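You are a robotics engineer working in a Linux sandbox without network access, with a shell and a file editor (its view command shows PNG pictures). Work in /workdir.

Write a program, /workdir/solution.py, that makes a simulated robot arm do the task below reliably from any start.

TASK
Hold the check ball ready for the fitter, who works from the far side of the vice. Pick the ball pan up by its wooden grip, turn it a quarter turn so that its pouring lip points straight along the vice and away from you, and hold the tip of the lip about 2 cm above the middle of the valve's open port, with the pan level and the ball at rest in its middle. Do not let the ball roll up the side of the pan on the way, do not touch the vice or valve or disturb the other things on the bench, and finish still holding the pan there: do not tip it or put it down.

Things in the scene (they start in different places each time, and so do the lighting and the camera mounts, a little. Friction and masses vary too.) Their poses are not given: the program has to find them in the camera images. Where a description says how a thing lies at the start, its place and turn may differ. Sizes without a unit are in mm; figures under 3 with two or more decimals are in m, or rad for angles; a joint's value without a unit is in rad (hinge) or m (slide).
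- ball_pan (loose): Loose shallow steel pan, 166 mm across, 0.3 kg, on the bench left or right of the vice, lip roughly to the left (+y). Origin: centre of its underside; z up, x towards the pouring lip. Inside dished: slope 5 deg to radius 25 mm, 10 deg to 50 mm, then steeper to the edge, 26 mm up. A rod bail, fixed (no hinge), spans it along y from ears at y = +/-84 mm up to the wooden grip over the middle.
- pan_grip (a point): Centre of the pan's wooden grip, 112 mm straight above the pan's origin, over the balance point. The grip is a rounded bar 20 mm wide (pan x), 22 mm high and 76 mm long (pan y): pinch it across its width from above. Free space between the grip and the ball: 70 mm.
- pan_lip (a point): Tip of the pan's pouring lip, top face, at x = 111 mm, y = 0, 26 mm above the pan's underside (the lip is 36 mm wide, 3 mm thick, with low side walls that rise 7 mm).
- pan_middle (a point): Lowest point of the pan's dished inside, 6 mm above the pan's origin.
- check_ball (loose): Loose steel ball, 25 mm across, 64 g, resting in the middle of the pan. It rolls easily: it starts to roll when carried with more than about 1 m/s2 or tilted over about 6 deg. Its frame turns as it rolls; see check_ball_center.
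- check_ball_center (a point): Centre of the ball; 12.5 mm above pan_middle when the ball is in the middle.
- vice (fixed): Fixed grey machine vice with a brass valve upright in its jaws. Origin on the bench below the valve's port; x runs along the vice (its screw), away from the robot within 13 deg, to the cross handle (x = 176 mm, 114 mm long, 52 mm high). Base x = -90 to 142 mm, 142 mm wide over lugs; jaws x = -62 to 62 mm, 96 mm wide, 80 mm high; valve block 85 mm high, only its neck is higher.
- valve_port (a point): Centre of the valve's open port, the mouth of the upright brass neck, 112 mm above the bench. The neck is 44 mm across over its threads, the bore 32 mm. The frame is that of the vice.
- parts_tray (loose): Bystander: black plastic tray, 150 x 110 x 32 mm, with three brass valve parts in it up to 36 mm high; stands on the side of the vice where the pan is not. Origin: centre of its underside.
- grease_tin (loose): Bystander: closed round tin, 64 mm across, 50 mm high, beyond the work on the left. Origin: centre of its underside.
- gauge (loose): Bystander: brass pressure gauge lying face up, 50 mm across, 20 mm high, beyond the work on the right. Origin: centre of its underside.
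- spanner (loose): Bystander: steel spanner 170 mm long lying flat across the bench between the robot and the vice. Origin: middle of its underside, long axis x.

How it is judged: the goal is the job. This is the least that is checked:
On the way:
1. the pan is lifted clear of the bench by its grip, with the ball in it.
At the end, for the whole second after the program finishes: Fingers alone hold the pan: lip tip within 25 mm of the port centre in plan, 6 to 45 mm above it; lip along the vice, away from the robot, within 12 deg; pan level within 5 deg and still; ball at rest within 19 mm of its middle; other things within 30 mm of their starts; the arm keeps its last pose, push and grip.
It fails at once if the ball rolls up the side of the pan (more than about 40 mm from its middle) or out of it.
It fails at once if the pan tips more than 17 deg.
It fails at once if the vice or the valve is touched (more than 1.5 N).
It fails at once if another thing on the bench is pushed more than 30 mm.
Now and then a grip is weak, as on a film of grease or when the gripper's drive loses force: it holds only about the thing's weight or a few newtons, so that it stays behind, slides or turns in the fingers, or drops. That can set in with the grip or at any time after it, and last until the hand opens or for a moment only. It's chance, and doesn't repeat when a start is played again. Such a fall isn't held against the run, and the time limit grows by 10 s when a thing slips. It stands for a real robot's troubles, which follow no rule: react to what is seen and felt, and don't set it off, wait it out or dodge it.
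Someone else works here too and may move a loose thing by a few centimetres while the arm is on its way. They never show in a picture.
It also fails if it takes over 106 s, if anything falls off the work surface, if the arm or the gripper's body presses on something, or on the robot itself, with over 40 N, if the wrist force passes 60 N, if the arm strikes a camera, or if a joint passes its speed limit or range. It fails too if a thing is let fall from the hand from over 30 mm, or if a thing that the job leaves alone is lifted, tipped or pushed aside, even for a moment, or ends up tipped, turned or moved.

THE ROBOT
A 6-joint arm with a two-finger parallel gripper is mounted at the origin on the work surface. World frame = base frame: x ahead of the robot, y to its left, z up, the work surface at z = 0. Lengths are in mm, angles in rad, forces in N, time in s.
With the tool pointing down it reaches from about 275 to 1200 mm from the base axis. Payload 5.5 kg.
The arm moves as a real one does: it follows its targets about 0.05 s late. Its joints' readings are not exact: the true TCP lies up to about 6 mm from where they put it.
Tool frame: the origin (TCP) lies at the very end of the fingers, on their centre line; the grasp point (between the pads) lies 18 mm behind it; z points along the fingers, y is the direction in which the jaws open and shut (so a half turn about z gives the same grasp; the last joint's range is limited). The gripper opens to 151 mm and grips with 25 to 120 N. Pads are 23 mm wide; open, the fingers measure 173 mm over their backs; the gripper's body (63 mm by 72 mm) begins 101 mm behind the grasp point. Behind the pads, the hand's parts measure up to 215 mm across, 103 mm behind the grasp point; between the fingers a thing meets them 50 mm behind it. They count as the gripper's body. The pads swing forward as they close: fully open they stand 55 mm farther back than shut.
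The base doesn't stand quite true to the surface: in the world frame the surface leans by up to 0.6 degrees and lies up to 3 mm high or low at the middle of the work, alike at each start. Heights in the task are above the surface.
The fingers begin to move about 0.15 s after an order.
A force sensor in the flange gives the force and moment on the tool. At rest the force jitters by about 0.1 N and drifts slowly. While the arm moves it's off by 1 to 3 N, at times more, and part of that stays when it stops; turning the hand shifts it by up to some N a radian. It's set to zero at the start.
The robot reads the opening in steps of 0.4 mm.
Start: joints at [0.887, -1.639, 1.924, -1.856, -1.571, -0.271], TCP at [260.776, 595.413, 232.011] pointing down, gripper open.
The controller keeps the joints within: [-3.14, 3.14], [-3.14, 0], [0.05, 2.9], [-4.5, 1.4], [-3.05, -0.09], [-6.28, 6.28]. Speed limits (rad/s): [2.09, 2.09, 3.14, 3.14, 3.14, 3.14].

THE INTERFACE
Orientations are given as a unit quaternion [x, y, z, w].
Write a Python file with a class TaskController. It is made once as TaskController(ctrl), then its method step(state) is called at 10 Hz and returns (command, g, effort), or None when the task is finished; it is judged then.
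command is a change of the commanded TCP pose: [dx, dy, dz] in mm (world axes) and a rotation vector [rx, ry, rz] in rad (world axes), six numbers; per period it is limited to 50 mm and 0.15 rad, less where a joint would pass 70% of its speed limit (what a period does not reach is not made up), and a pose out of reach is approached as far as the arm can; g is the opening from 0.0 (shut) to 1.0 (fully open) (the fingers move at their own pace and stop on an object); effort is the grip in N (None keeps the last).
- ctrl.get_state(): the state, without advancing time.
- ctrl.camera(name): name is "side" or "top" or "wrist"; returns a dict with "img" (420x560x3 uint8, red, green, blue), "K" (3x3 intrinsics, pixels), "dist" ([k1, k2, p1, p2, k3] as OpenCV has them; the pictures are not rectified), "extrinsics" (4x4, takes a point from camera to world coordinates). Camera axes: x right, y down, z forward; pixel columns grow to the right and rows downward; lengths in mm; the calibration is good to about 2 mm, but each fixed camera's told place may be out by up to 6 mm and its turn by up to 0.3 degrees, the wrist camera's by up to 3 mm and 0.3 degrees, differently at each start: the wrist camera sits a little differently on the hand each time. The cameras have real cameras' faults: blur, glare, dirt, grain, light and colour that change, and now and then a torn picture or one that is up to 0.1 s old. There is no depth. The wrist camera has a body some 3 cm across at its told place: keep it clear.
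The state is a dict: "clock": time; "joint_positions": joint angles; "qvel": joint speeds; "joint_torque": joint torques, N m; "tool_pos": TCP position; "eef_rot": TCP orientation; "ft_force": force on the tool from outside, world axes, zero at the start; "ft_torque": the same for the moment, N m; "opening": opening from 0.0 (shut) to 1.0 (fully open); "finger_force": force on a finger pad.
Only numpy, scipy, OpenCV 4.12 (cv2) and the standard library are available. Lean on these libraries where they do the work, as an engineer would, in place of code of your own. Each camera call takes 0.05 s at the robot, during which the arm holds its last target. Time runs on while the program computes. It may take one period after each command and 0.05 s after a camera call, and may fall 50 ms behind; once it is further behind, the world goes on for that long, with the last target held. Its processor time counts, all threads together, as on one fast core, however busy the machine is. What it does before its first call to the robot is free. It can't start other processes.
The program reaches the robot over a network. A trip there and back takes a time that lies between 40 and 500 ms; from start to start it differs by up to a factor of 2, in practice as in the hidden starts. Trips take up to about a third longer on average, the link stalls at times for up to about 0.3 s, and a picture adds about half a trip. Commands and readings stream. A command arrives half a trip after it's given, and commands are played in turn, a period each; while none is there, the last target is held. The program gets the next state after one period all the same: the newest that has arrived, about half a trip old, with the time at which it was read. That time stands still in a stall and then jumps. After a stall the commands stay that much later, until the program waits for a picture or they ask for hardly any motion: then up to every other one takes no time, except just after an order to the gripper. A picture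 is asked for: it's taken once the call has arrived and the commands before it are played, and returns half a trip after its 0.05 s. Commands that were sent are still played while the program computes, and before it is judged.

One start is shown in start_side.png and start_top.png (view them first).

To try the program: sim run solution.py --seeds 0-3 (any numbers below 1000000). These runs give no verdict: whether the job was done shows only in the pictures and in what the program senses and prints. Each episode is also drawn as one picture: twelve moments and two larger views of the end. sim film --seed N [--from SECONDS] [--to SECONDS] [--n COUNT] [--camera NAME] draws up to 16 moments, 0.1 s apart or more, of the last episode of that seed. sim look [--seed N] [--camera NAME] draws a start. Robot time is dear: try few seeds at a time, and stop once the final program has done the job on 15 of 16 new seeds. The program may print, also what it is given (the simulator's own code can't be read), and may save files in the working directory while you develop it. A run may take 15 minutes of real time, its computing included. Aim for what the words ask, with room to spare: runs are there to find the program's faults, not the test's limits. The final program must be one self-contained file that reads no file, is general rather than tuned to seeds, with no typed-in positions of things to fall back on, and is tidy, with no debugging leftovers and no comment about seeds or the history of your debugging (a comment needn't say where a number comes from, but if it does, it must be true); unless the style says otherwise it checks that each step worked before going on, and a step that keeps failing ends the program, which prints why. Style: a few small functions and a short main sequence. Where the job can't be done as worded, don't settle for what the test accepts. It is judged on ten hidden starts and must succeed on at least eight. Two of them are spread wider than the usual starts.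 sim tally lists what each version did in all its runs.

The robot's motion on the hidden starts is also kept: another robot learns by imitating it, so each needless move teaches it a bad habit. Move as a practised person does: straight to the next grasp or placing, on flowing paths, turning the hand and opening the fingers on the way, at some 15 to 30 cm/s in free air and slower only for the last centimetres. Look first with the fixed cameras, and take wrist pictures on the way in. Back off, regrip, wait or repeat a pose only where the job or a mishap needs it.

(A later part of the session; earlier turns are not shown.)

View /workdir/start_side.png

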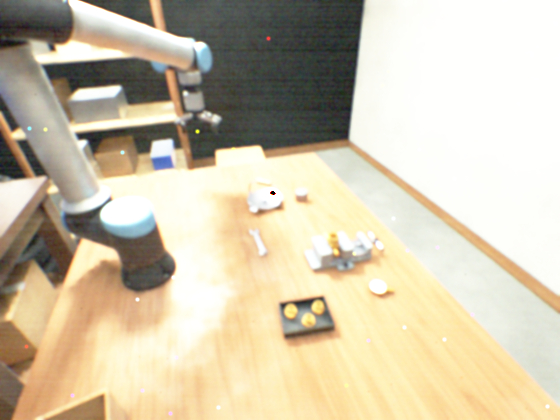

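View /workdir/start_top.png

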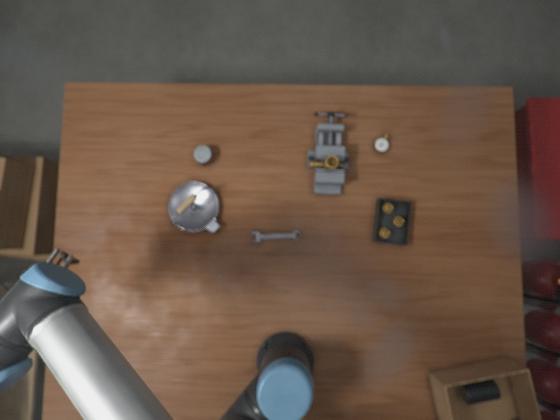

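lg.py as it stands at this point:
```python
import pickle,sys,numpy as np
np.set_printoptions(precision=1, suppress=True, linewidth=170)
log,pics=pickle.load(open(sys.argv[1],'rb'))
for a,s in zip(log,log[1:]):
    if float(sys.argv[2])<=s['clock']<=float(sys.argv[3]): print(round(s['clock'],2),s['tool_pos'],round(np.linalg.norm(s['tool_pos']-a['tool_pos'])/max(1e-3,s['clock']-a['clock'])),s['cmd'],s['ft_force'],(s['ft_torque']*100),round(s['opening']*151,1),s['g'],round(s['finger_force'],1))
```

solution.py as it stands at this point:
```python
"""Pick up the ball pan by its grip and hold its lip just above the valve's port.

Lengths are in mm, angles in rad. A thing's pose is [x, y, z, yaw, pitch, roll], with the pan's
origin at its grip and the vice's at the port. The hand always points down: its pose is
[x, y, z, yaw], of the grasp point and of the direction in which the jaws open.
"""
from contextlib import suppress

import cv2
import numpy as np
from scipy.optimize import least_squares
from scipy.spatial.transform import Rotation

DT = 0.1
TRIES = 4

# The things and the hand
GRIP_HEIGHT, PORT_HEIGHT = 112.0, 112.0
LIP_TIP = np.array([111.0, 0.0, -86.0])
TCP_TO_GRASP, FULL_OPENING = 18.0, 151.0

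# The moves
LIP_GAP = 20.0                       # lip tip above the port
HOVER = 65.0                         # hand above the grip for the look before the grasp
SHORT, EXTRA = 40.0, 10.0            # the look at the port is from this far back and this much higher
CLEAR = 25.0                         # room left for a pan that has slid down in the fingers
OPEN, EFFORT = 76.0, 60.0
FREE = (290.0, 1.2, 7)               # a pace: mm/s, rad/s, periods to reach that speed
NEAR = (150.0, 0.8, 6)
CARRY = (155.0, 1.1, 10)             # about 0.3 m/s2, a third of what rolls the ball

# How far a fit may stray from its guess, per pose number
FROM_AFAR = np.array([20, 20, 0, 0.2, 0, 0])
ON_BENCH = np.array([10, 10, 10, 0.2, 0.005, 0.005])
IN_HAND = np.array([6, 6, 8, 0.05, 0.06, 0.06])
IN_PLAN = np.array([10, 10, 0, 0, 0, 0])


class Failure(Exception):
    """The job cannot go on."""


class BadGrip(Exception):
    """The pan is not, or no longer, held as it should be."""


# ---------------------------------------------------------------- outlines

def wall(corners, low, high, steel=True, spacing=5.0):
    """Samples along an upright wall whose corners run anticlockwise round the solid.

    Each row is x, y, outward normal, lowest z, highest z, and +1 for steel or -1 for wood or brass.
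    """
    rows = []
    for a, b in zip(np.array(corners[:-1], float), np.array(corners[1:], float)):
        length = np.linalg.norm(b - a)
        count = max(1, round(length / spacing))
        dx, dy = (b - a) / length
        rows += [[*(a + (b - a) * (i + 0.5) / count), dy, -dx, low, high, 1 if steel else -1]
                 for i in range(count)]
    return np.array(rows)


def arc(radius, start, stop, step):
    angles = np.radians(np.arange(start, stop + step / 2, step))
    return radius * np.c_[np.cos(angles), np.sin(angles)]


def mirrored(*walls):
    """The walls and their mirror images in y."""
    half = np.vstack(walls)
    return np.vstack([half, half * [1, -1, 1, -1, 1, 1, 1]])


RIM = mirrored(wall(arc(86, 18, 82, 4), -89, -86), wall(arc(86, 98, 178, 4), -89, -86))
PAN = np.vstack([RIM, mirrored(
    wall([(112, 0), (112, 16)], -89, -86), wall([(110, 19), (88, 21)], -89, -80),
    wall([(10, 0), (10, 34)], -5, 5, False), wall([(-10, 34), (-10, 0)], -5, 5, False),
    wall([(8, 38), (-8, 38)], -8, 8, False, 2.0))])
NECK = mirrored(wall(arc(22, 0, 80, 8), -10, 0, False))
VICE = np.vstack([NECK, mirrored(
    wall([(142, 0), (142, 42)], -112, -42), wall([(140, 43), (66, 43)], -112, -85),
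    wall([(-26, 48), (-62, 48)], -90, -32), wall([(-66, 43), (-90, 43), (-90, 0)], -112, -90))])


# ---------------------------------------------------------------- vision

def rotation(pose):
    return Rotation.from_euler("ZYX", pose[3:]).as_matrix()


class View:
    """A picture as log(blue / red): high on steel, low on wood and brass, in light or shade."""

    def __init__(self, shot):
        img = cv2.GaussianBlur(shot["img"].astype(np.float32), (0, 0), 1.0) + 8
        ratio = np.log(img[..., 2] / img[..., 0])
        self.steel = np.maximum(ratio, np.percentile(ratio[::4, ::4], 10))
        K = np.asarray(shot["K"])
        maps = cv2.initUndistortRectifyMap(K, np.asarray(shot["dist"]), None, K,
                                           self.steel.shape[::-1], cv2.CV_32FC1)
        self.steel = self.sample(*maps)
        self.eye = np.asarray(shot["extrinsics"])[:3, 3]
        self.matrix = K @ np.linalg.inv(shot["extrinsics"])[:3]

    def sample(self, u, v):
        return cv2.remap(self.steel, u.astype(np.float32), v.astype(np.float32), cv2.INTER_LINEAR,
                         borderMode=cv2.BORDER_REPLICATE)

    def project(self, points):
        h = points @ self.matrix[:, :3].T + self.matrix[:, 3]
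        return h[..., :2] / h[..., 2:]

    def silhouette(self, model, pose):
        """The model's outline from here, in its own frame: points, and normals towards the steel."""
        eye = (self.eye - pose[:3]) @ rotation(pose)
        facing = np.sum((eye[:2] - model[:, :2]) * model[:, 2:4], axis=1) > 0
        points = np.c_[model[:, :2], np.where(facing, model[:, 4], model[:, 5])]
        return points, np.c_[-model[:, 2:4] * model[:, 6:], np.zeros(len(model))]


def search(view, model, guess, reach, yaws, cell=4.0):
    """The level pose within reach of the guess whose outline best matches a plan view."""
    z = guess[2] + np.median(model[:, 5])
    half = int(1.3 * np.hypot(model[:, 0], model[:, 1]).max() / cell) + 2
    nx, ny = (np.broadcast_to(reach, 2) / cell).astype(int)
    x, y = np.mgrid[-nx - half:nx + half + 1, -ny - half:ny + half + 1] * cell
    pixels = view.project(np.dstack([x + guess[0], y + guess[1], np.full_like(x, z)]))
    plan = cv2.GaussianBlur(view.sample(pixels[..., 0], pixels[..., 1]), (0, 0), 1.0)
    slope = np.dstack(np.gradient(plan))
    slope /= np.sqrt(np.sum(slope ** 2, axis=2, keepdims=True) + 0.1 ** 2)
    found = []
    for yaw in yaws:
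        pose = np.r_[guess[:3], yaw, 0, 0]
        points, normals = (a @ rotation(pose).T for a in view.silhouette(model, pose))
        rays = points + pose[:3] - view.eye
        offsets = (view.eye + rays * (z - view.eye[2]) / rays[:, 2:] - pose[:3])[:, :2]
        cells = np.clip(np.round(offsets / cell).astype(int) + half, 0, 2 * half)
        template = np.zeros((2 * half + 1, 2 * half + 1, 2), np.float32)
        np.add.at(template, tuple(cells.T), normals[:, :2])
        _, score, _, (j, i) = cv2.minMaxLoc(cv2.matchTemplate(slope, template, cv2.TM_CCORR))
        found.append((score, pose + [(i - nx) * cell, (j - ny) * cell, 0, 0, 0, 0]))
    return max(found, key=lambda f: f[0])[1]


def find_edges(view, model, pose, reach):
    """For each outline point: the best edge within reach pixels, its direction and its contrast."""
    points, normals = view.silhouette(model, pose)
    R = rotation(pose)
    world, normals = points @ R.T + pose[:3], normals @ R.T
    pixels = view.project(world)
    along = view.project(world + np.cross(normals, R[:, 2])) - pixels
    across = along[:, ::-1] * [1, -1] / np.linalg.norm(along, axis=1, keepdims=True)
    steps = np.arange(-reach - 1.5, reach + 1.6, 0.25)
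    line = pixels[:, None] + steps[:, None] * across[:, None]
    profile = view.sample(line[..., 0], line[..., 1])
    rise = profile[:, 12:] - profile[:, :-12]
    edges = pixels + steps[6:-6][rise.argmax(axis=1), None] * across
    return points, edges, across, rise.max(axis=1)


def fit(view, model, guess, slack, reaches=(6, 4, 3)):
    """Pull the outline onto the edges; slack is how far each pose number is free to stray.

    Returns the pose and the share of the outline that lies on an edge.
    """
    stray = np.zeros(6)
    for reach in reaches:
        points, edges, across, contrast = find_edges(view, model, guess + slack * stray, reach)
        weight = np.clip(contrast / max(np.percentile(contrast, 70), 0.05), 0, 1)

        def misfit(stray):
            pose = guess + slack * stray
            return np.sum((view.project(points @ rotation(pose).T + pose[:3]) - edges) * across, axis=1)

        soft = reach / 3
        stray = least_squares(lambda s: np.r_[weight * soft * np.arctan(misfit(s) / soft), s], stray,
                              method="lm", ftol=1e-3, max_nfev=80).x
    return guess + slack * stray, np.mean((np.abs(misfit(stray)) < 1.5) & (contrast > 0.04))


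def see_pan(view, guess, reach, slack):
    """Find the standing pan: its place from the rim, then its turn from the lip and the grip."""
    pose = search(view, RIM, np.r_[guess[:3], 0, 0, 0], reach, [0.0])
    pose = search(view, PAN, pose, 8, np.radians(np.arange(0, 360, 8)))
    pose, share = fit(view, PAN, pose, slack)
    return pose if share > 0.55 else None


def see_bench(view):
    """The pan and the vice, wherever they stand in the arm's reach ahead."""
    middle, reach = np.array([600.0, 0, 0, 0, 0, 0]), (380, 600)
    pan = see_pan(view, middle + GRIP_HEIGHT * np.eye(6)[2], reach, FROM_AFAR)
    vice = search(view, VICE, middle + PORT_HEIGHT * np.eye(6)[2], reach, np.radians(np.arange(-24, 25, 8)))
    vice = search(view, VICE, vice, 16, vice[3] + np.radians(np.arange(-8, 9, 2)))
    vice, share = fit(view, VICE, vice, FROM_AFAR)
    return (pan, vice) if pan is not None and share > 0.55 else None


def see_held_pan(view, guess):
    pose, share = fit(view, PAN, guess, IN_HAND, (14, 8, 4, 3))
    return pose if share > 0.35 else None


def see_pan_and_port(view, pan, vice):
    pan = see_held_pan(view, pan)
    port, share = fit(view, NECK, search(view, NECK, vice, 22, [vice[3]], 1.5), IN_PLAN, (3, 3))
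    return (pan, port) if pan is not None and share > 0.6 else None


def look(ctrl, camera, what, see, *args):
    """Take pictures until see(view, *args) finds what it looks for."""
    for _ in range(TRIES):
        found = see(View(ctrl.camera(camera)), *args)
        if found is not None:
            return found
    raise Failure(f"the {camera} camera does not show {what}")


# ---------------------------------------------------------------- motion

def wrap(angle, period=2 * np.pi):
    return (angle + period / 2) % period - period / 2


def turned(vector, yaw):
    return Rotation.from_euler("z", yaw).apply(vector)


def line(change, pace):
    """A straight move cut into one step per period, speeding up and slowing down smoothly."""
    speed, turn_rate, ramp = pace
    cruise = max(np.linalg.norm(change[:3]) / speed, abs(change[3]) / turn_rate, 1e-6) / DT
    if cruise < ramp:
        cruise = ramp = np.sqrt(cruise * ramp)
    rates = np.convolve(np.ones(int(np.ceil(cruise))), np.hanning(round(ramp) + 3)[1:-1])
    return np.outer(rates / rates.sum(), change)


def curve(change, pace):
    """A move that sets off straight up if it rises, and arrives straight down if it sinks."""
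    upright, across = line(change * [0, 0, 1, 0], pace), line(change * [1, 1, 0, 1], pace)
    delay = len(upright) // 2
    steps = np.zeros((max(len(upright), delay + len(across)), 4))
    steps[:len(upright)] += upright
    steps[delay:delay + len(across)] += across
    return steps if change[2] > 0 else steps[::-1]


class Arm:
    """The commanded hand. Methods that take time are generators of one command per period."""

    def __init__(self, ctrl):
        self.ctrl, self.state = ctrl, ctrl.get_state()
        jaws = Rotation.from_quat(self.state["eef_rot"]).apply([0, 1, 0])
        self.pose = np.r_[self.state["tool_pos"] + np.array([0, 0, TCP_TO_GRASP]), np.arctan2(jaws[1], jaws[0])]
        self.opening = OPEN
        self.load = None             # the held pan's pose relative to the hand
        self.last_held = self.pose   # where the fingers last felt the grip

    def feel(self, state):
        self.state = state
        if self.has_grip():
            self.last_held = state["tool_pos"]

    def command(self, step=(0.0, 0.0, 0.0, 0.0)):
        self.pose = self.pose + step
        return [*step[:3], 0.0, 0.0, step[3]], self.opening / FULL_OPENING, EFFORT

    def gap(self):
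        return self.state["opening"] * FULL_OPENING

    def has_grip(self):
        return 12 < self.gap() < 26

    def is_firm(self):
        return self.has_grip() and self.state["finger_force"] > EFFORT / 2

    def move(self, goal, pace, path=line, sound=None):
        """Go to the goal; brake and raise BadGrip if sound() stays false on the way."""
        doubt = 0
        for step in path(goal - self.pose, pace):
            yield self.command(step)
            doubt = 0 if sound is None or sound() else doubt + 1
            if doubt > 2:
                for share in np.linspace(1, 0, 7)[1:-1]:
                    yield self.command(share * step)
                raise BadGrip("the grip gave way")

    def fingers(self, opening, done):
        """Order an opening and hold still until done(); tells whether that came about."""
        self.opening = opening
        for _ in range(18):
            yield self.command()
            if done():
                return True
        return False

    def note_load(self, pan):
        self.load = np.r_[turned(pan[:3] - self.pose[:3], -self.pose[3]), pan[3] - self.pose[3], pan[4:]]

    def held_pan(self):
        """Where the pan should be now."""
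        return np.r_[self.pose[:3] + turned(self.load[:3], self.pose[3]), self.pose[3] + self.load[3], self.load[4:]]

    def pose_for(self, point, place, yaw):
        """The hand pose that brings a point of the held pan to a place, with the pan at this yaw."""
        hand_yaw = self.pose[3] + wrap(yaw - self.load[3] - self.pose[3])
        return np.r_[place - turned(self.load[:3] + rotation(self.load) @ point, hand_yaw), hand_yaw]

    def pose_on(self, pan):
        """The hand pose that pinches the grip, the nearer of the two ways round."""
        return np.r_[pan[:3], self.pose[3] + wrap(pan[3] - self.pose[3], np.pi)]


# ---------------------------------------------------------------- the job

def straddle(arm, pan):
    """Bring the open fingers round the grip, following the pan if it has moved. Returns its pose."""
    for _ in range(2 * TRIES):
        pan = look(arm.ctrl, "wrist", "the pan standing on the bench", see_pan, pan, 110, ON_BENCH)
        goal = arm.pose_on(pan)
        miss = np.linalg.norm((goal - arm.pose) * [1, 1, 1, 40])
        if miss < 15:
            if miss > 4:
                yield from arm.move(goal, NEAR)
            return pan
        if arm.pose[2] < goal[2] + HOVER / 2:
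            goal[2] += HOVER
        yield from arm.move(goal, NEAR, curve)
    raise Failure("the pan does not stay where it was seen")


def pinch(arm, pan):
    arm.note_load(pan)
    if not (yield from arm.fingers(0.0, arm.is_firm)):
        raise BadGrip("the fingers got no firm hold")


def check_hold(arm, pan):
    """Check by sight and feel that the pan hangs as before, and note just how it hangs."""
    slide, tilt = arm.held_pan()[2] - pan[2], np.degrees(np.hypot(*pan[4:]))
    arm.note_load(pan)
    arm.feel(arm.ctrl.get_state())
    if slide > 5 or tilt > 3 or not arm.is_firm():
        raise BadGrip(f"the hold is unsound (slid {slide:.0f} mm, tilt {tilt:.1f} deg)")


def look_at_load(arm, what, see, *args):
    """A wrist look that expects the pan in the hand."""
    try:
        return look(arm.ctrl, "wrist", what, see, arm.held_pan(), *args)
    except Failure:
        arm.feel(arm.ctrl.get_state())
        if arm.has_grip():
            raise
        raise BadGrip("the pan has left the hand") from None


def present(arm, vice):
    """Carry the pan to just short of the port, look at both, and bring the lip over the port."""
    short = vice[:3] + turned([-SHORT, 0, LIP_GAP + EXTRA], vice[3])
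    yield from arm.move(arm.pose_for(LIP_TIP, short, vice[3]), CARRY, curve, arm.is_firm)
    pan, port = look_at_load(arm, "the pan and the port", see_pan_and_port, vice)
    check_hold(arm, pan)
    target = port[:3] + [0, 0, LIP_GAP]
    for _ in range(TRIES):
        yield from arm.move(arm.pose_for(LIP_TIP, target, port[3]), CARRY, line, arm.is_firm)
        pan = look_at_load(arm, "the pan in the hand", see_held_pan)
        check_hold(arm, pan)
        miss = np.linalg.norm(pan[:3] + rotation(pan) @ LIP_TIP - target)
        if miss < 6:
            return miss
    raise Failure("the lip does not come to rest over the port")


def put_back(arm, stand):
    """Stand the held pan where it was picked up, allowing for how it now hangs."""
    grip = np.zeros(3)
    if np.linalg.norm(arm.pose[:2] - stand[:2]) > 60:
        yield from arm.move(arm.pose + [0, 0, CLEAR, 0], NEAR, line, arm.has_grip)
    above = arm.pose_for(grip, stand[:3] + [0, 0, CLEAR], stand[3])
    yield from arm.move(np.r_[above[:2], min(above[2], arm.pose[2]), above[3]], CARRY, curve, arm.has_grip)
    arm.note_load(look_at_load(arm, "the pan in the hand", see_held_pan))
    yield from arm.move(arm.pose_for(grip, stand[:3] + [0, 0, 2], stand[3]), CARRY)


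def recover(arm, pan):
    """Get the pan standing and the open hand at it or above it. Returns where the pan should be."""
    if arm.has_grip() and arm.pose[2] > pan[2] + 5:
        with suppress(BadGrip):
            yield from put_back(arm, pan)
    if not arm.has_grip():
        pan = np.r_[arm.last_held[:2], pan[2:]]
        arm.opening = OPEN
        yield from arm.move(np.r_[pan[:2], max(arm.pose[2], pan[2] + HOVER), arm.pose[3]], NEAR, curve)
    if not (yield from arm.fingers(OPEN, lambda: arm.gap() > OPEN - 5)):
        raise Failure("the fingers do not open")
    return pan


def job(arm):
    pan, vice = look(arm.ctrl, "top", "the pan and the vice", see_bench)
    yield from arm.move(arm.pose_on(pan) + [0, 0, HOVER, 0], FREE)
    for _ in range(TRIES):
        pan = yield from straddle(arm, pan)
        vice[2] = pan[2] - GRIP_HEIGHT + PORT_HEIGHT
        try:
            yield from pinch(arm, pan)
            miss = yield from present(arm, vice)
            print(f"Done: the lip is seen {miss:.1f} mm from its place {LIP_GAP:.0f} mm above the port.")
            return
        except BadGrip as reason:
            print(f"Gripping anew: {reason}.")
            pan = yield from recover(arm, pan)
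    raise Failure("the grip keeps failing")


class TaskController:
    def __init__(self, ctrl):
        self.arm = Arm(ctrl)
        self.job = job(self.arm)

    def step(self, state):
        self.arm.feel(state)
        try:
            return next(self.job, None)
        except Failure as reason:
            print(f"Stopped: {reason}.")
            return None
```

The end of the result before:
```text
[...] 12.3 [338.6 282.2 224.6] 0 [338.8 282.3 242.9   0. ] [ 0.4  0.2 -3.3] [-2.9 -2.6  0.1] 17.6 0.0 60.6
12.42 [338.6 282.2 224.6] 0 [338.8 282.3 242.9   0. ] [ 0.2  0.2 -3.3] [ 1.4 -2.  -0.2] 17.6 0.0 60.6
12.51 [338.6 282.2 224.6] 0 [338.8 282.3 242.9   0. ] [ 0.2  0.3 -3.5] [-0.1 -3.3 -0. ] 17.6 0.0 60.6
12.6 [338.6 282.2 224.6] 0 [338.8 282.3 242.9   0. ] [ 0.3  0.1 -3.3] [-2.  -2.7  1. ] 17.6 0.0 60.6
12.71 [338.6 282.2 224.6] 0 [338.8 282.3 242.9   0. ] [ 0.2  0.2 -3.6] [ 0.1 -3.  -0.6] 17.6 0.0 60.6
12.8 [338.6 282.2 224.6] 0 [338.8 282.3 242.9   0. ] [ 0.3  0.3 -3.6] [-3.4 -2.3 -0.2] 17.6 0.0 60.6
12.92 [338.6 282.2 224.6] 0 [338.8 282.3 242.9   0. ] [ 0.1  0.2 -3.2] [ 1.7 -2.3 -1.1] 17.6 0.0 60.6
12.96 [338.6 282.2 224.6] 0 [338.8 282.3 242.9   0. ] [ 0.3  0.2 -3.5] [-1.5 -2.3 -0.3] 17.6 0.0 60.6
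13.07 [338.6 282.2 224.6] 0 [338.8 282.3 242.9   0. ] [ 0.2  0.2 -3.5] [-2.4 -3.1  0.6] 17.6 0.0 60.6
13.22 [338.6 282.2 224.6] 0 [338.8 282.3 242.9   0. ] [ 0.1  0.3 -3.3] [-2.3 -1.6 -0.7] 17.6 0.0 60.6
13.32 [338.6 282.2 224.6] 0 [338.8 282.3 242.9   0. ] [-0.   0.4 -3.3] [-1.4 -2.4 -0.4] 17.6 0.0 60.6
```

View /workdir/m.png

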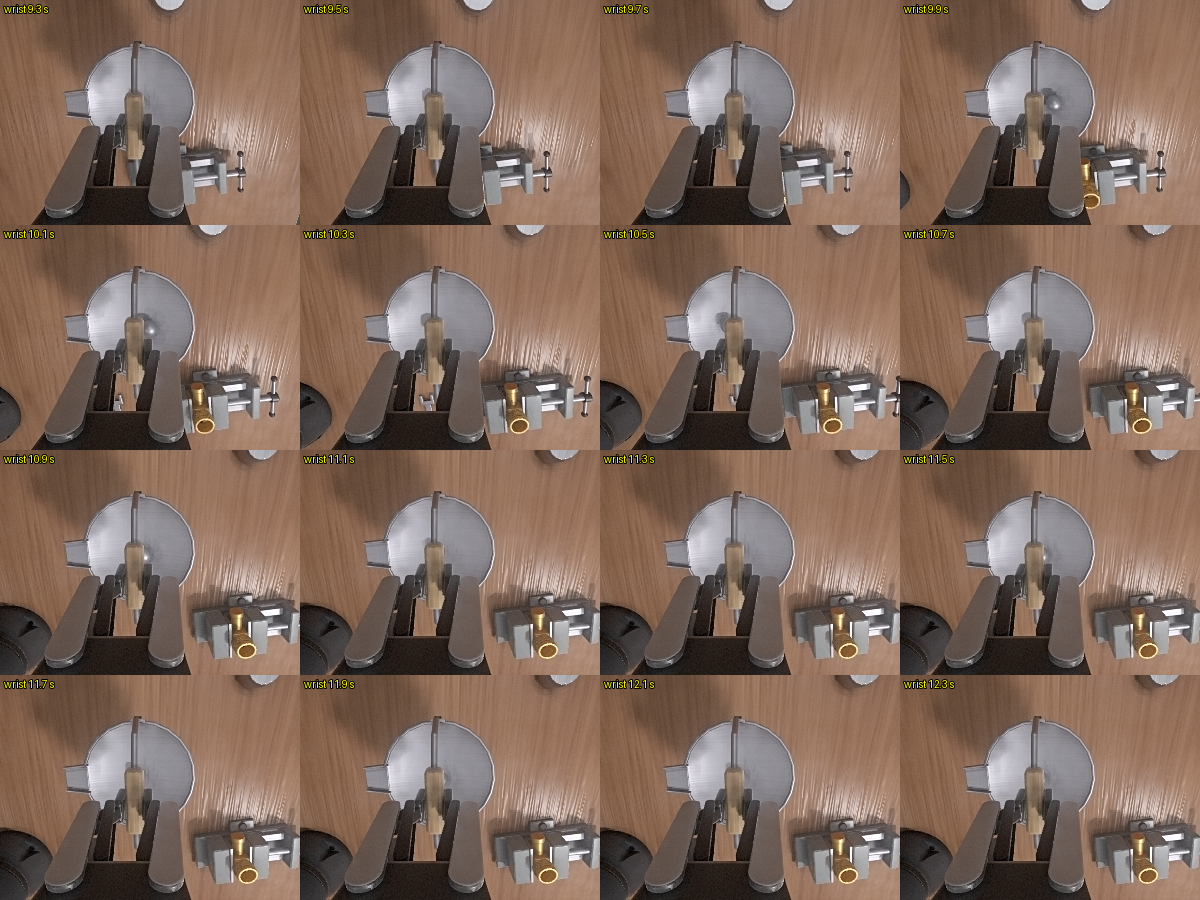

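```bash
cd /workdir; python3 - <<'E'
s=open('solution.py').read()
def rep(a,b):
    global s
    assert s.count(a)==1,a
    s=s.replace(a,b)
rep("SHORT, EXTRA = 40.0, 10.0 ","SHORT, EXTRA = 32.0, 10.0 ")
rep("what rolls the ball\n","what rolls the ball\nGENTLE = (50.0, 0.4, 5)\nSETTLE = 5                           # periods for the ball to come to rest\n")
rep('''        miss = np.linalg.norm((goal - arm.pose) * [1, 1, 1, 40])
        if miss < 15:
            if miss > 4:
                yield from arm.move(goal, NEAR)
            return pan
        if arm.pose[2] < goal[2] + HOVER / 2:
            goal[2] += HOVER
''','''        aside, above = np.linalg.norm((goal - arm.pose) * [1, 1, 0, 40]), arm.pose[2] - goal[2]
        if aside < 15 and abs(above) < 15:
            if max(aside, abs(above)) > 4:
                yield from arm.move(goal, NEAR)
            return pan
        if aside >= 15 and above < HOVER / 2:
            goal[2] += HOVER
''')
rep('''        yield from arm.move(arm.pose_for(LIP_TIP, target, port[3]), CARRY, line, arm.is_firm)
''','''        yield from arm.move(arm.pose_for(LIP_TIP, target, port[3]), GENTLE, line, arm.is_firm)
        for _ in range(SETTLE):
            yield arm.command()
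''')
rep("if doubt > 2:","if doubt > 1:")
rep('''    try:
        return look(arm.ctrl, "wrist", what, see, arm.held_pan(), *args)
    except Failure:
        arm.feel(arm.ctrl.get_state())
        if arm.has_grip():
            raise
        raise BadGrip("the pan has left the hand") from None
''','''    for _ in range(TRIES):
        view = View(arm.ctrl.camera("wrist"))
        arm.feel(arm.ctrl.get_state())
        if not arm.has_grip():
            raise BadGrip("the pan has left the hand")
        found = see(view, arm.held_pan(), *args)
        if found is not None:
            return found
    raise BadGrip(f"the wrist camera does not show {what}")
''')
rep("    arm.note_load(pan)\n    arm.feel(arm.ctrl.get_state())\n","    arm.note_load(pan)\n")
rep("stand[:3] + [0, 0, 2], stand[3]), CARRY)","stand[:3] + [0, 0, 2], stand[3]), GENTLE)")
open('solution.py','w').write(s)
E
cat > inj.py <<'E'

_T2=TaskController
class TaskController(_T2):
    n=0; fired=False; until=None; extra=0
    def step(s,st):
        a=s.arm; st=dict(st)
        if a.has_grip() and a.opening==0: s.n+=1
        if MODE=='hold' and s.extra:
            s.extra+=1; print(st['clock'],st['ft_torque']*100,st['ft_force'],st['finger_force'])
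            return ([0]*6,0,60 if s.extra<25 else 115) if s.extra<50 else None
        if not s.fired and s.n>=AT: s.fired=True; s.until=4; print('inject',st['clock'],st['tool_pos'])
        if MODE=='weak' and s.until:
            st['finger_force']=5.
            if a.opening>0: s.until=0
        r=super().step(st)
        if MODE=='drop' and s.until and r: s.until-=1; r=(r[0],max(r[1],0.17),r[2])
        if MODE=='hold' and r is None: s.extra=1; return [0]*6,0,60
        return r
E
t(){ (cat solution.py hook.py; echo "MODE='$1'; AT=$2"; cat inj.py) > dev_$3.py; sim run dev_$3.py --seeds $3-$3; }
t hold 999 6; t drop 20 7; t weak 48 8
```

```text
seed 6: ran (19.18 s, 0.16 s of it while the program computed)
  peaks (forces smoothed over 0.04 s; joint_speed as a share of its limit): {'wrist_N': 8.8, 'joint_speed': 0.38}
  printed:
      t=0.0 pan [509.1 353.9 112.  255.5   0.    0. ] d=[1.1 1.9 0. ] q=0.97
      t=0.0 vice [565.5  70.7 112.   -3.1   0.    0. ] d=[-2.5 -1.3  0. ] q=0.94
      t=2.5 pan [507.6 360.4 114.3 256.4  -0.1   0.1] d=[-1.5 -1.5  2.3] q=0.85
      t=4.2 pan [507.8 360.2 114.3 256.3  -0.1   0. ] d=[ 0.2 -0.2  0. ] q=0.73
      t=9.6 pan [420.7  76.5 229.3 356.9  -0.5   1.2] d=[-1.9 -1.8 -0.8] q=0.64
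      t=9.6 port [570.4  75.9 114.3  -3.1   0.    0. ] d=[ 0.3 -0.8  0. ] q=0.90
      t=12.0 pan [458.8  80.4 219.3 357.   -0.6   1.1] d=[ 0.1  0.2 -0. ] q=0.68
    Done: the lip is seen 0.4 mm from its place 20 mm above the port.
    /workdir/data/r_1799221735356278740.pk
    12.6917 [-2.1  4.  -4.7] [-1.8  0.3 -3. ] 60.11517405509949
    12.7917 [-0.9  3.6 -3.6] [-1.8  0.2 -2.8] 60.11534929275513
    12.8833 [-2.1  3.2 -3.5] [-1.8  0.1 -2.7] 60.11524200439453
    12.975 [-1.3  3.2 -3.6] [-1.5  0.1 -2.8] 60.114959478378296
    13.0833 [-0.6  2.4 -3.4] [-1.5  0.  -3. ] 60.11510252952576
    13.1833 [-0.1  2.9 -3.5] [-1.6  0.1 -2.8] 60.11555314064026
    13.2833 [-0.3  3.9 -3.5] [-1.6  0.2 -2.9] 60.115517377853394
    13.3917 [-2.5  2.6 -2.3] [-1.7  0.3 -3.1] 60.115989446640015
    13.4833 [-0.5  3.6 -3.6] [-1.8  0.3 -2.8] 60.11621117591858
    13.575 [-1.1  3.8 -3.7] [-1.6  0.4 -3. ] 60.115731954574585
    13.675 [-1.   3.8 -3. ] [-1.6  0.1 -2.9] 60.115764141082764
    13.7667 [-1.1  3.7 -4.3] [-1.8  0.5 -2.9] 60.11528134346008
    13.8833 [-1.4  4.3 -2.7] [-1.5  0.2 -2.9] 60.11537790298462
    13.95 [-0.5  3.2 -3.7] [-1.9  0.2 -2.9] 60.11519908905029
    14.075 [-0.6  4.9 -3. ] [-1.9 -0.  -2.9] 60.115113258361816
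    14.1667 [-1.1  4.5 -2.9] [-1.7  0.1 -2.7] 60.11590361595154
    14.275 [-0.8  4.  -2.3] [-1.6  0.1 -3. ] 60.11528491973877
    14.3667 [-1.   3.3 -2.8] [-1.6  0.1 -2.7] 60.11540651321411
    14.4417 [-1.   4.7 -3.4] [-1.7  0.2 -3.1] 60.11556386947632
    14.5333 [-0.8  2.4 -1.8] [-1.7  0.1 -2.9] 60.11542081832886
    14.5917 [-0.6  4.  -2.8] [-1.5  0.4 -2.8] 60.11589288711548
    14.5917 [-0.6  4.  -2.8] [-1.5  0.4 -2.8] 60.11589288711548
    14.875 [-1.   3.5 -2.4] [-1.4  0.1 -2.8] 60.115928649902344
    14.9583 [-1.   2.3 -3.4] [-1.8  0.2 -2.8] 60.11521339416504
    15.0417 [-0.5  3.8 -4.1] [-1.7  0.4 -2.9] 60.11602520942688
    15.125 [-2.   3.7 -3. ] [-1.5  0.5 -2.8] 60.11518120765686
    15.2917 [-1.8  3.2 -4.2] [-1.7  0.2 -2.6] 60.11518120765686
    15.375 [-1.1  2.3 -3.9] [-1.7  0.2 -2.7] 60.1159143447876
    15.4833 [-1.2  3.8 -2.6] [-1.7  0.3 -2.9] 122.18281538517478
    15.5833 [-1.7  3.3 -4.8] [-1.7  0.5 -2.8] 122.19992803251779
    15.6833 [-0.2  3.9 -2.1] [-1.4  0.3 -3. ] 122.19859183944867
    15.7833 [-0.8  3.3 -2.7] [-1.4  0.3 -3.1] 122.19879876237984
    15.8833 [-1.8  2.8 -3.1] [-1.3  0.3 -2.8] 122.19854894900217
    15.975 [-0.5  2.9 -3.1] [-1.5  0.3 -2.7] 122.19972402705025
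    16.0833 [ 0.3  2.6 -3.9] [-1.5  0.2 -2.8] 122.19886972010517
    16.15 [-1.1  3.4 -2.7] [-1.7  0.4 -3. ] 122.19948945227583
    16.275 [-1.2  2.9 -3.1] [-1.5  0.4 -3. ] 122.199175293456
    16.3583 [-1.1  3.7 -2. ] [-1.5  0.3 -3. ] 122.19896030908711
    16.4833 [-1.2  2.5 -3.7] [-1.7  0.3 -2.9] 122.19882981061545
    16.5583 [-2.3  3.4 -3.3] [-1.5  0.3 -2.8] 122.19910395684671
    16.625 [-0.6  4.3 -3.5] [-1.5  0.3 -3. ] 122.1992408263747
    16.7917 [-0.4  3.6 -3.5] [-1.3  0.5 -2.9] 122.19976954269731
    16.875 [-1.3  3.3 -2.3] [-1.6  0.4 -2.9] 122.19900561059353
    16.9667 [-0.6  2.8 -2.6] [-1.6  0.3 -3. ] 122.1993357707411
    17.05 [-0.5  2.9 -3.5] [-1.5  0.4 -2.8] 122.19952062191467
    17.05 [-0.5  2.9 -3.5] [-1.5  0.4 -2.8] 122.19952062191467
    17.2417 [ 0.1  4.  -2.8] [-1.5  0.4 -2.7] 122.19964535186588
    17.3583 [-1.3  4.  -4.6] [-1.6  0.3 -2.7] 122.19930636531743
    17.4833 [-1.3  3.5 -3.1] [-1.5  0.2 -3. ] 122.1997122084438
seed 6 drawn, picture: /workdir/pics/film_10_6.png
1 run
seed 7: ran (23.14 s, 0.1 s of it while the program computed)
  peaks (forces smoothed over 0.04 s; joint_speed as a share of its limit): {'wrist_N': 9.99, 'joint_speed': 0.4}
  printed:
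      t=0.0 pan [ 430.8 -313.6  112.   273.3    0.     0. ] d=[-1.2 -1.6  0. ] q=1.00
      t=0.0 vice [709.2 -24.2 112.   -7.4   0.    0. ] d=[ 1.2 -0.2  0. ] q=0.89
      t=4.3 pan [ 430.8 -309.5  115.1  274.6   -0.5    0.2] d=[0.  0.1 3.1] q=0.89
      t=5.9 pan [ 430.7 -309.3  114.9  274.4   -0.6    0.3] d=[-0.2  0.3 -0.2] q=0.81
    inject 9.1667 [ 444.8 -278.   210.7]
    Gripping anew: the grip gave way.
      t=11.4 pan [ 500.7 -203.4  115.7  296.9   -0.1    0.1] d=[-0.2 -2.3  0.8] q=0.82
      t=14.3 pan [ 499.7 -201.5  114.6  296.3   -0.5    0.1] d=[-0.9 -2.1 -1. ] q=0.80
      t=19.0 pan [566.2  -6.9 228.3 352.5  -0.4   0.8] d=[-0.4 -1.  -1.4] q=0.62
      t=19.0 port [708.4 -17.8 114.6  -7.4   0.    0. ] d=[-0.8 -1.1  0. ] q=0.80
      t=21.2 pan [597.5  -4.6 219.  352.9  -0.3   0.7] d=[ 0.  -0.  -0.8] q=0.65
    Done: the lip is seen 1.2 mm from its place 20 mm above the port.
    /workdir/data/r_1799221836894890562.pk
seed 7 drawn, picture: /workdir/pics/film_11_7.png
1 run
seed 8: ran (28.47 s, 0.1 s of it while the program computed)
  peaks (forces smoothed over 0.04 s; joint_speed as a share of its limit): {'wrist_N': 9.61, 'joint_speed': 0.45}
  printed:
      t=0.0 pan [506.6 365.9 112.  222.9   0.    0. ] d=[-1.4 -2.1  0. ] q=0.98
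      t=0.0 vice [498.7 178.8 112.    7.2   0.    0. ] d=[-1.3 -1.2  0. ] q=0.91
      t=2.2 pan [506.5 371.7 113.4 223.8   0.3  -0.2] d=[-0.1 -2.1  1.4] q=0.95
      t=4.0 pan [506.4 371.4 113.4 224.    0.3  -0.3] d=[-0.1 -0.3  0. ] q=0.82
      t=9.6 pan [358.2 161.  228.3 367.4   0.2  -0.2] d=[ 1.  -0.4 -1.8] q=0.62
      t=9.6 port [501.8 190.1 113.4   7.2   0.    0. ] d=[0.1 0.8 0. ] q=0.95
    inject 10.5833 [357.6 161.6 211.5]
    Gripping anew: the grip gave way.
      t=16.0 pan [505.6 369.5 139.3 223.8   0.9  -0.7] d=[-0.8 -1.9  0.9] q=0.76
      t=18.6 pan [506.6 372.1 113.  223.9   0.3  -0.4] d=[ 0.2  0.7 -0.5] q=0.83
      t=24.1 pan [355.9 160.7 227.8 367.6   0.1  -0.2] d=[-1.3 -0.7 -1.7] q=0.62
      t=24.1 port [502.  190.2 113.    7.2   0.    0. ] d=[0.3 0.9 0. ] q=0.95
      t=26.5 pan [392.3 176.7 218.9 366.6   0.2  -0.3] d=[ 0.2  0.1 -0.3] q=0.64
    Done: the lip is seen 1.3 mm from its place 20 mm above the port.
    /workdir/data/r_1799221943915061833.pk
seed 8 drawn, picture: /workdir/pics/film_12_8.png
1 run
```

View /workdir/pics/film_12_8.png

```bash
cd /workdir; cp $(sim film --seed 7 --from 9.3 --to 12.3 --n 16 --camera wrist | awk '{print $2}') m.png; python3 lg.py data/r_1799221943915061833.pk 10 20 | awk 'NR%2' | cut -c1-150
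```

View /workdir/m.png

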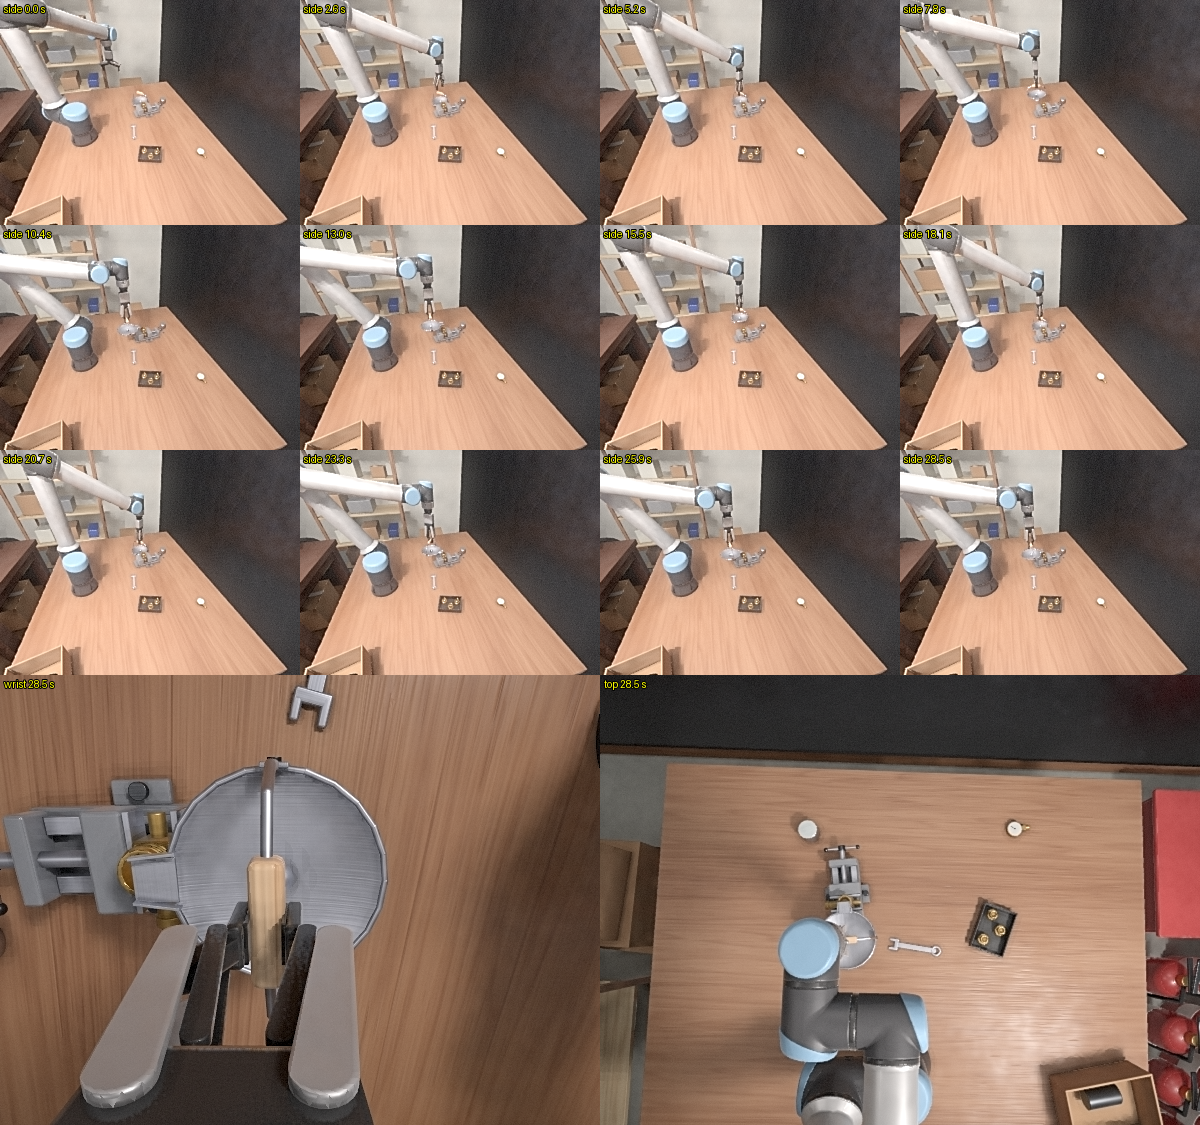

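```text
10.17 [356.7 161.2 211.7] 6 [357.2 161.3 230.    3.3] [ 3.1  9.1 -3.7] [ 1.5 -1.6  2.3] 17.6 0.0 60.5
10.4 [356.7 161.2 211.7] 0 [360.3 162.7 229.2   3.3] [ 3.   8.7 -3.8] [-1.3  1.1  4.1] 17.6 0.0 60.5
10.58 [357.6 161.6 211.5] 9 [367.5 166.  227.4   3.3] [ 3.   8.7 -3.7] [ 1.  -0.2  2.4] 17.6 0.0 5.0
10.78 [361.9 163.6 210.4] 32 [375.2 169.6 225.4   3.3] [ 3.2  8.6 -4.1] [-0.6 -0.1  1.9] 17.6 0.0 5.0
10.99 [370.4 167.5 208.3] 47 [380.2 171.8 224.2   3.3] [ 3.6  9.2 -3.7] [ 10.  -15.3   4.8] 17.6 0.0 5.0
11.02 [371.2 167.8 208. ] 0 [382.3 172.8 223.7   3.3] [ 3.4  8.9 -3.9] [-2.5 -8.8  3.1] 17.6 0.0 5.0
11.39 [377.8 170.9 206.3] 0 [382.3 172.8 227.7   3.3] [ 2.   8.  -3.9] [-10.1  18.9   2.9] 17.6 0.0 5.0
11.61 [381.2 172.5 205.5] 18 [382.3 172.8 239.3   3.3] [ 3.4  8.2 -3.9] [ 3.1 -6.9  2.8] 17.6 0.0 5.0
11.79 [381.9 172.8 206. ] 7 [382.3 172.8 247.8   3.3] [ 3.   8.1 -4.2] [ 1.5 -4.8  3.9] 17.6 0.0 5.0
11.99 [381.9 172.8 213.7] 46 [382.3 172.9 248.7   3.3] [ 3.1  8.7 -4.5] [-0.5 -4.9  2.3] 17.6 0.0 5.0
12.2 [382.  172.8 225.8] 57 [383.3 174.5 248.7   3.2] [ 2.8  8.8 -3. ] [0.  1.2 1.8] 17.6 0.0 5.0
12.39 [382.1 172.8 230.3] 17 [387.  180.4 248.7   3.2] [ 3.2  8.3 -3.7] [-0.7  3.2  3.3] 17.6 0.0 5.0
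12.57 [382.2 173.2 230.3] 4 [394.2 191.9 248.7   3. ] [ 3.1  8.5 -4. ] [-0.4 -0.8  2.7] 17.6 0.0 5.0
12.8 [384.4 176.6 230.3] 26 [404.1 207.5 248.7   2.8] [ 2.8  7.5 -3.6] [-11.6   8.8   4. ] 17.6 0.0 5.0
12.99 [389.4 184.6 230.3] 58 [414.9 224.8 248.7   2.6] [ 3.3  7.5 -4.5] [-13.1   6.7   4.1] 17.6 0.0 5.0
13.19 [397.9 198.1 230.3] 86 [425.8 242.1 248.7   2.4] [ 4.   7.5 -4.2] [-4.9  2.6  5.6] 17.6 0.0 5.0
13.39 [408.3 214.6 230.3] 101 [436.7 259.4 248.7   2.2] [ 4.   7.9 -4.3] [ 1.3 -1.1  6.9] 17.6 0.0 5.0
13.58 [418.8 231.2 230.3] 102 [447.6 276.7 248.7   2. ] [ 6.   7.1 -3.8] [ 0.  -3.5  8.4] 17.6 0.0 5.0
13.79 [430.1 249.3 230.3] 102 [458.5 294.  248.7   1.7] [ 6.1  6.7 -3.5] [ 2.5 -2.3  9. ] 17.6 0.0 5.0
14.01 [441.9 268.  230.3] 102 [469.4 311.4 248.7   1.5] [ 6.9  5.7 -3.4] [ 2.1 -1.4 11.1] 17.6 0.0 5.0
14.19 [451.9 283.9 230.3] 102 [480.3 328.7 248.7   1.3] [ 7.1  4.4 -3.5] [ 2.5 -2.5  9.5] 17.6 0.0 5.0
14.41 [463.7 302.7 230.3] 102 [490.8 345.5 248.4   1.1] [ 7.6  3.5 -4.3] [ 1.6 -2.4 10.6] 17.6 0.0 5.0
14.61 [474.6 320.  230.3] 102 [499.6 359.3 244.7   0.9] [ 7.1  2.6 -4. ] [ 1.1 -2.  12.3] 17.6 0.0 5.0
14.75 [482.3 332.2 230.3] 101 [505.  368.  232.7   0.8] [ 6.7  2.2 -4.5] [ 0.8 -3.4  9.4] 17.6 0.0 5.0
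15.01 [495.3 352.8 228.9] 90 [507.2 371.4 212.3   0.8] [ 5.7  0.7 -2.3] [11.2 -8.3  9.1] 17.6 0.0 5.0
15.2 [502.3 363.9 221.9] 77 [507.5 372.  188.4   0.8] [ 5.8  1.5 -3.2] [16.7 -7.9  8.5] 17.6 0.0 5.0
15.4 [506.1 370.  205.7] 98 [507.5 372.  165.6   0.8] [ 5.2  1.3 -3.9] [11.2 -5.8  7.3] 17.6 0.0 5.0
15.6 [507.2 371.8 183. ] 117 [507.5 372.  148.9   0.8] [ 5.2  0.5 -3.7] [ 3.6 -2.7  8.9] 17.6 0.0 5.0
15.79 [507.2 371.9 160.1] 119 [507.5 372.  141.5   0.8] [ 5.2 -0.1 -3.8] [-0.7 -4.1  9.7] 17.6 0.0 5.0
15.99 [507.2 371.9 139.3] 98 [507.5 372.  140.2   0.8] [ 5.5  0.2 -4.9] [ 3.4 -8.7  9. ] 17.6 0.0 5.0
16.84 [507.2 371.9 121.8] 0 [507.6 372.1 138.8   0.8] [ 5.   0.5 -3.7] [-1.  -2.4  8.2] 17.6 0.0 5.0
17.05 [507.2 371.9 121.5] 3 [507.8 372.6 132.8   0.8] [ 5.2  0.3 -3.2] [-2.1 -0.7  8.8] 17.6 0.0 5.0
17.25 [507.3 372.2 118.4] 21 [508.1 373.3 123.7   0.8] [ 5.4  0.4 -4.6] [ 2.6 -7.5  8.8] 17.6 0.0 5.0
17.44 [507.6 372.7 112.6] 38 [508.3 373.8 117.7   0.8] [ 5.2  0.2 -3.3] [-1.5 -5.   9.3] 17.6 0.0 5.0
17.6 [507.7 373.2 105.4] 45 [508.3 373.9 116.3   0.8] [ 4.6  0.  -4.2] [-2.2 -2.2  9.5] 17.6 0.0 5.0
17.84 [507.9 373.7  98.7] 18 [508.3 373.9 116.3   0.8] [ 5.3  0.3 -4.2] [-0.9 -3.7  9.5] 17.6 76.0 60.5
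18.02 [508.  373.8  97.9] 1 [508.3 373.9 116.3   0.8] [ 5.3  0.1 -3.8] [-0.8 -2.6  9.3] 17.6 76.0 60.5
18.25 [508.3 373.9  98.3] 5 [508.3 373.9 116.3   0.8] [5.3 0.1 0.1] [-0.2 -0.9 10.5] 37.0 76.0 0.0
18.44 [508.3 373.9  98.3] 0 [508.3 373.9 116.3   0.8] [5.4 0.2 0.2] [-1.3  0.8 10. ] 68.0 76.0 0.0
19.14 [508.3 373.9  98.3] 0 [508.3 373.9 116.3   0.8] [ 5.4  0.2 -0. ] [ 0.8 -0.3  9.8] 76.1 0.0 0.0
19.34 [508.3 373.9  98.3] 0 [508.3 373.9 116.3   0.8] [5.3 0.3 0. ] [ 0.  -0.1  9.4] 76.1 0.0 0.0
19.52 [508.3 373.9  98.3] 0 [508.3 373.9 116.3   0.8] [ 5.6  0.2 -0.1] [ 0.3 -0.8  8.5] 65.6 0.0 0.0
19.73 [508.3 373.9  98.3] 0 [508.3 373.9 116.3   0.8] [ 5.4  0.3 -0.2] [-1.1 -1.   9.6] 32.4 0.0 0.0
19.93 [508.7 374.1  98.8] 6 [508.3 373.9 116.3   0.8] [ 4.5 -0.1  5.5] [-11.5  14.4   9.4] 17.3 0.0 61.5
```

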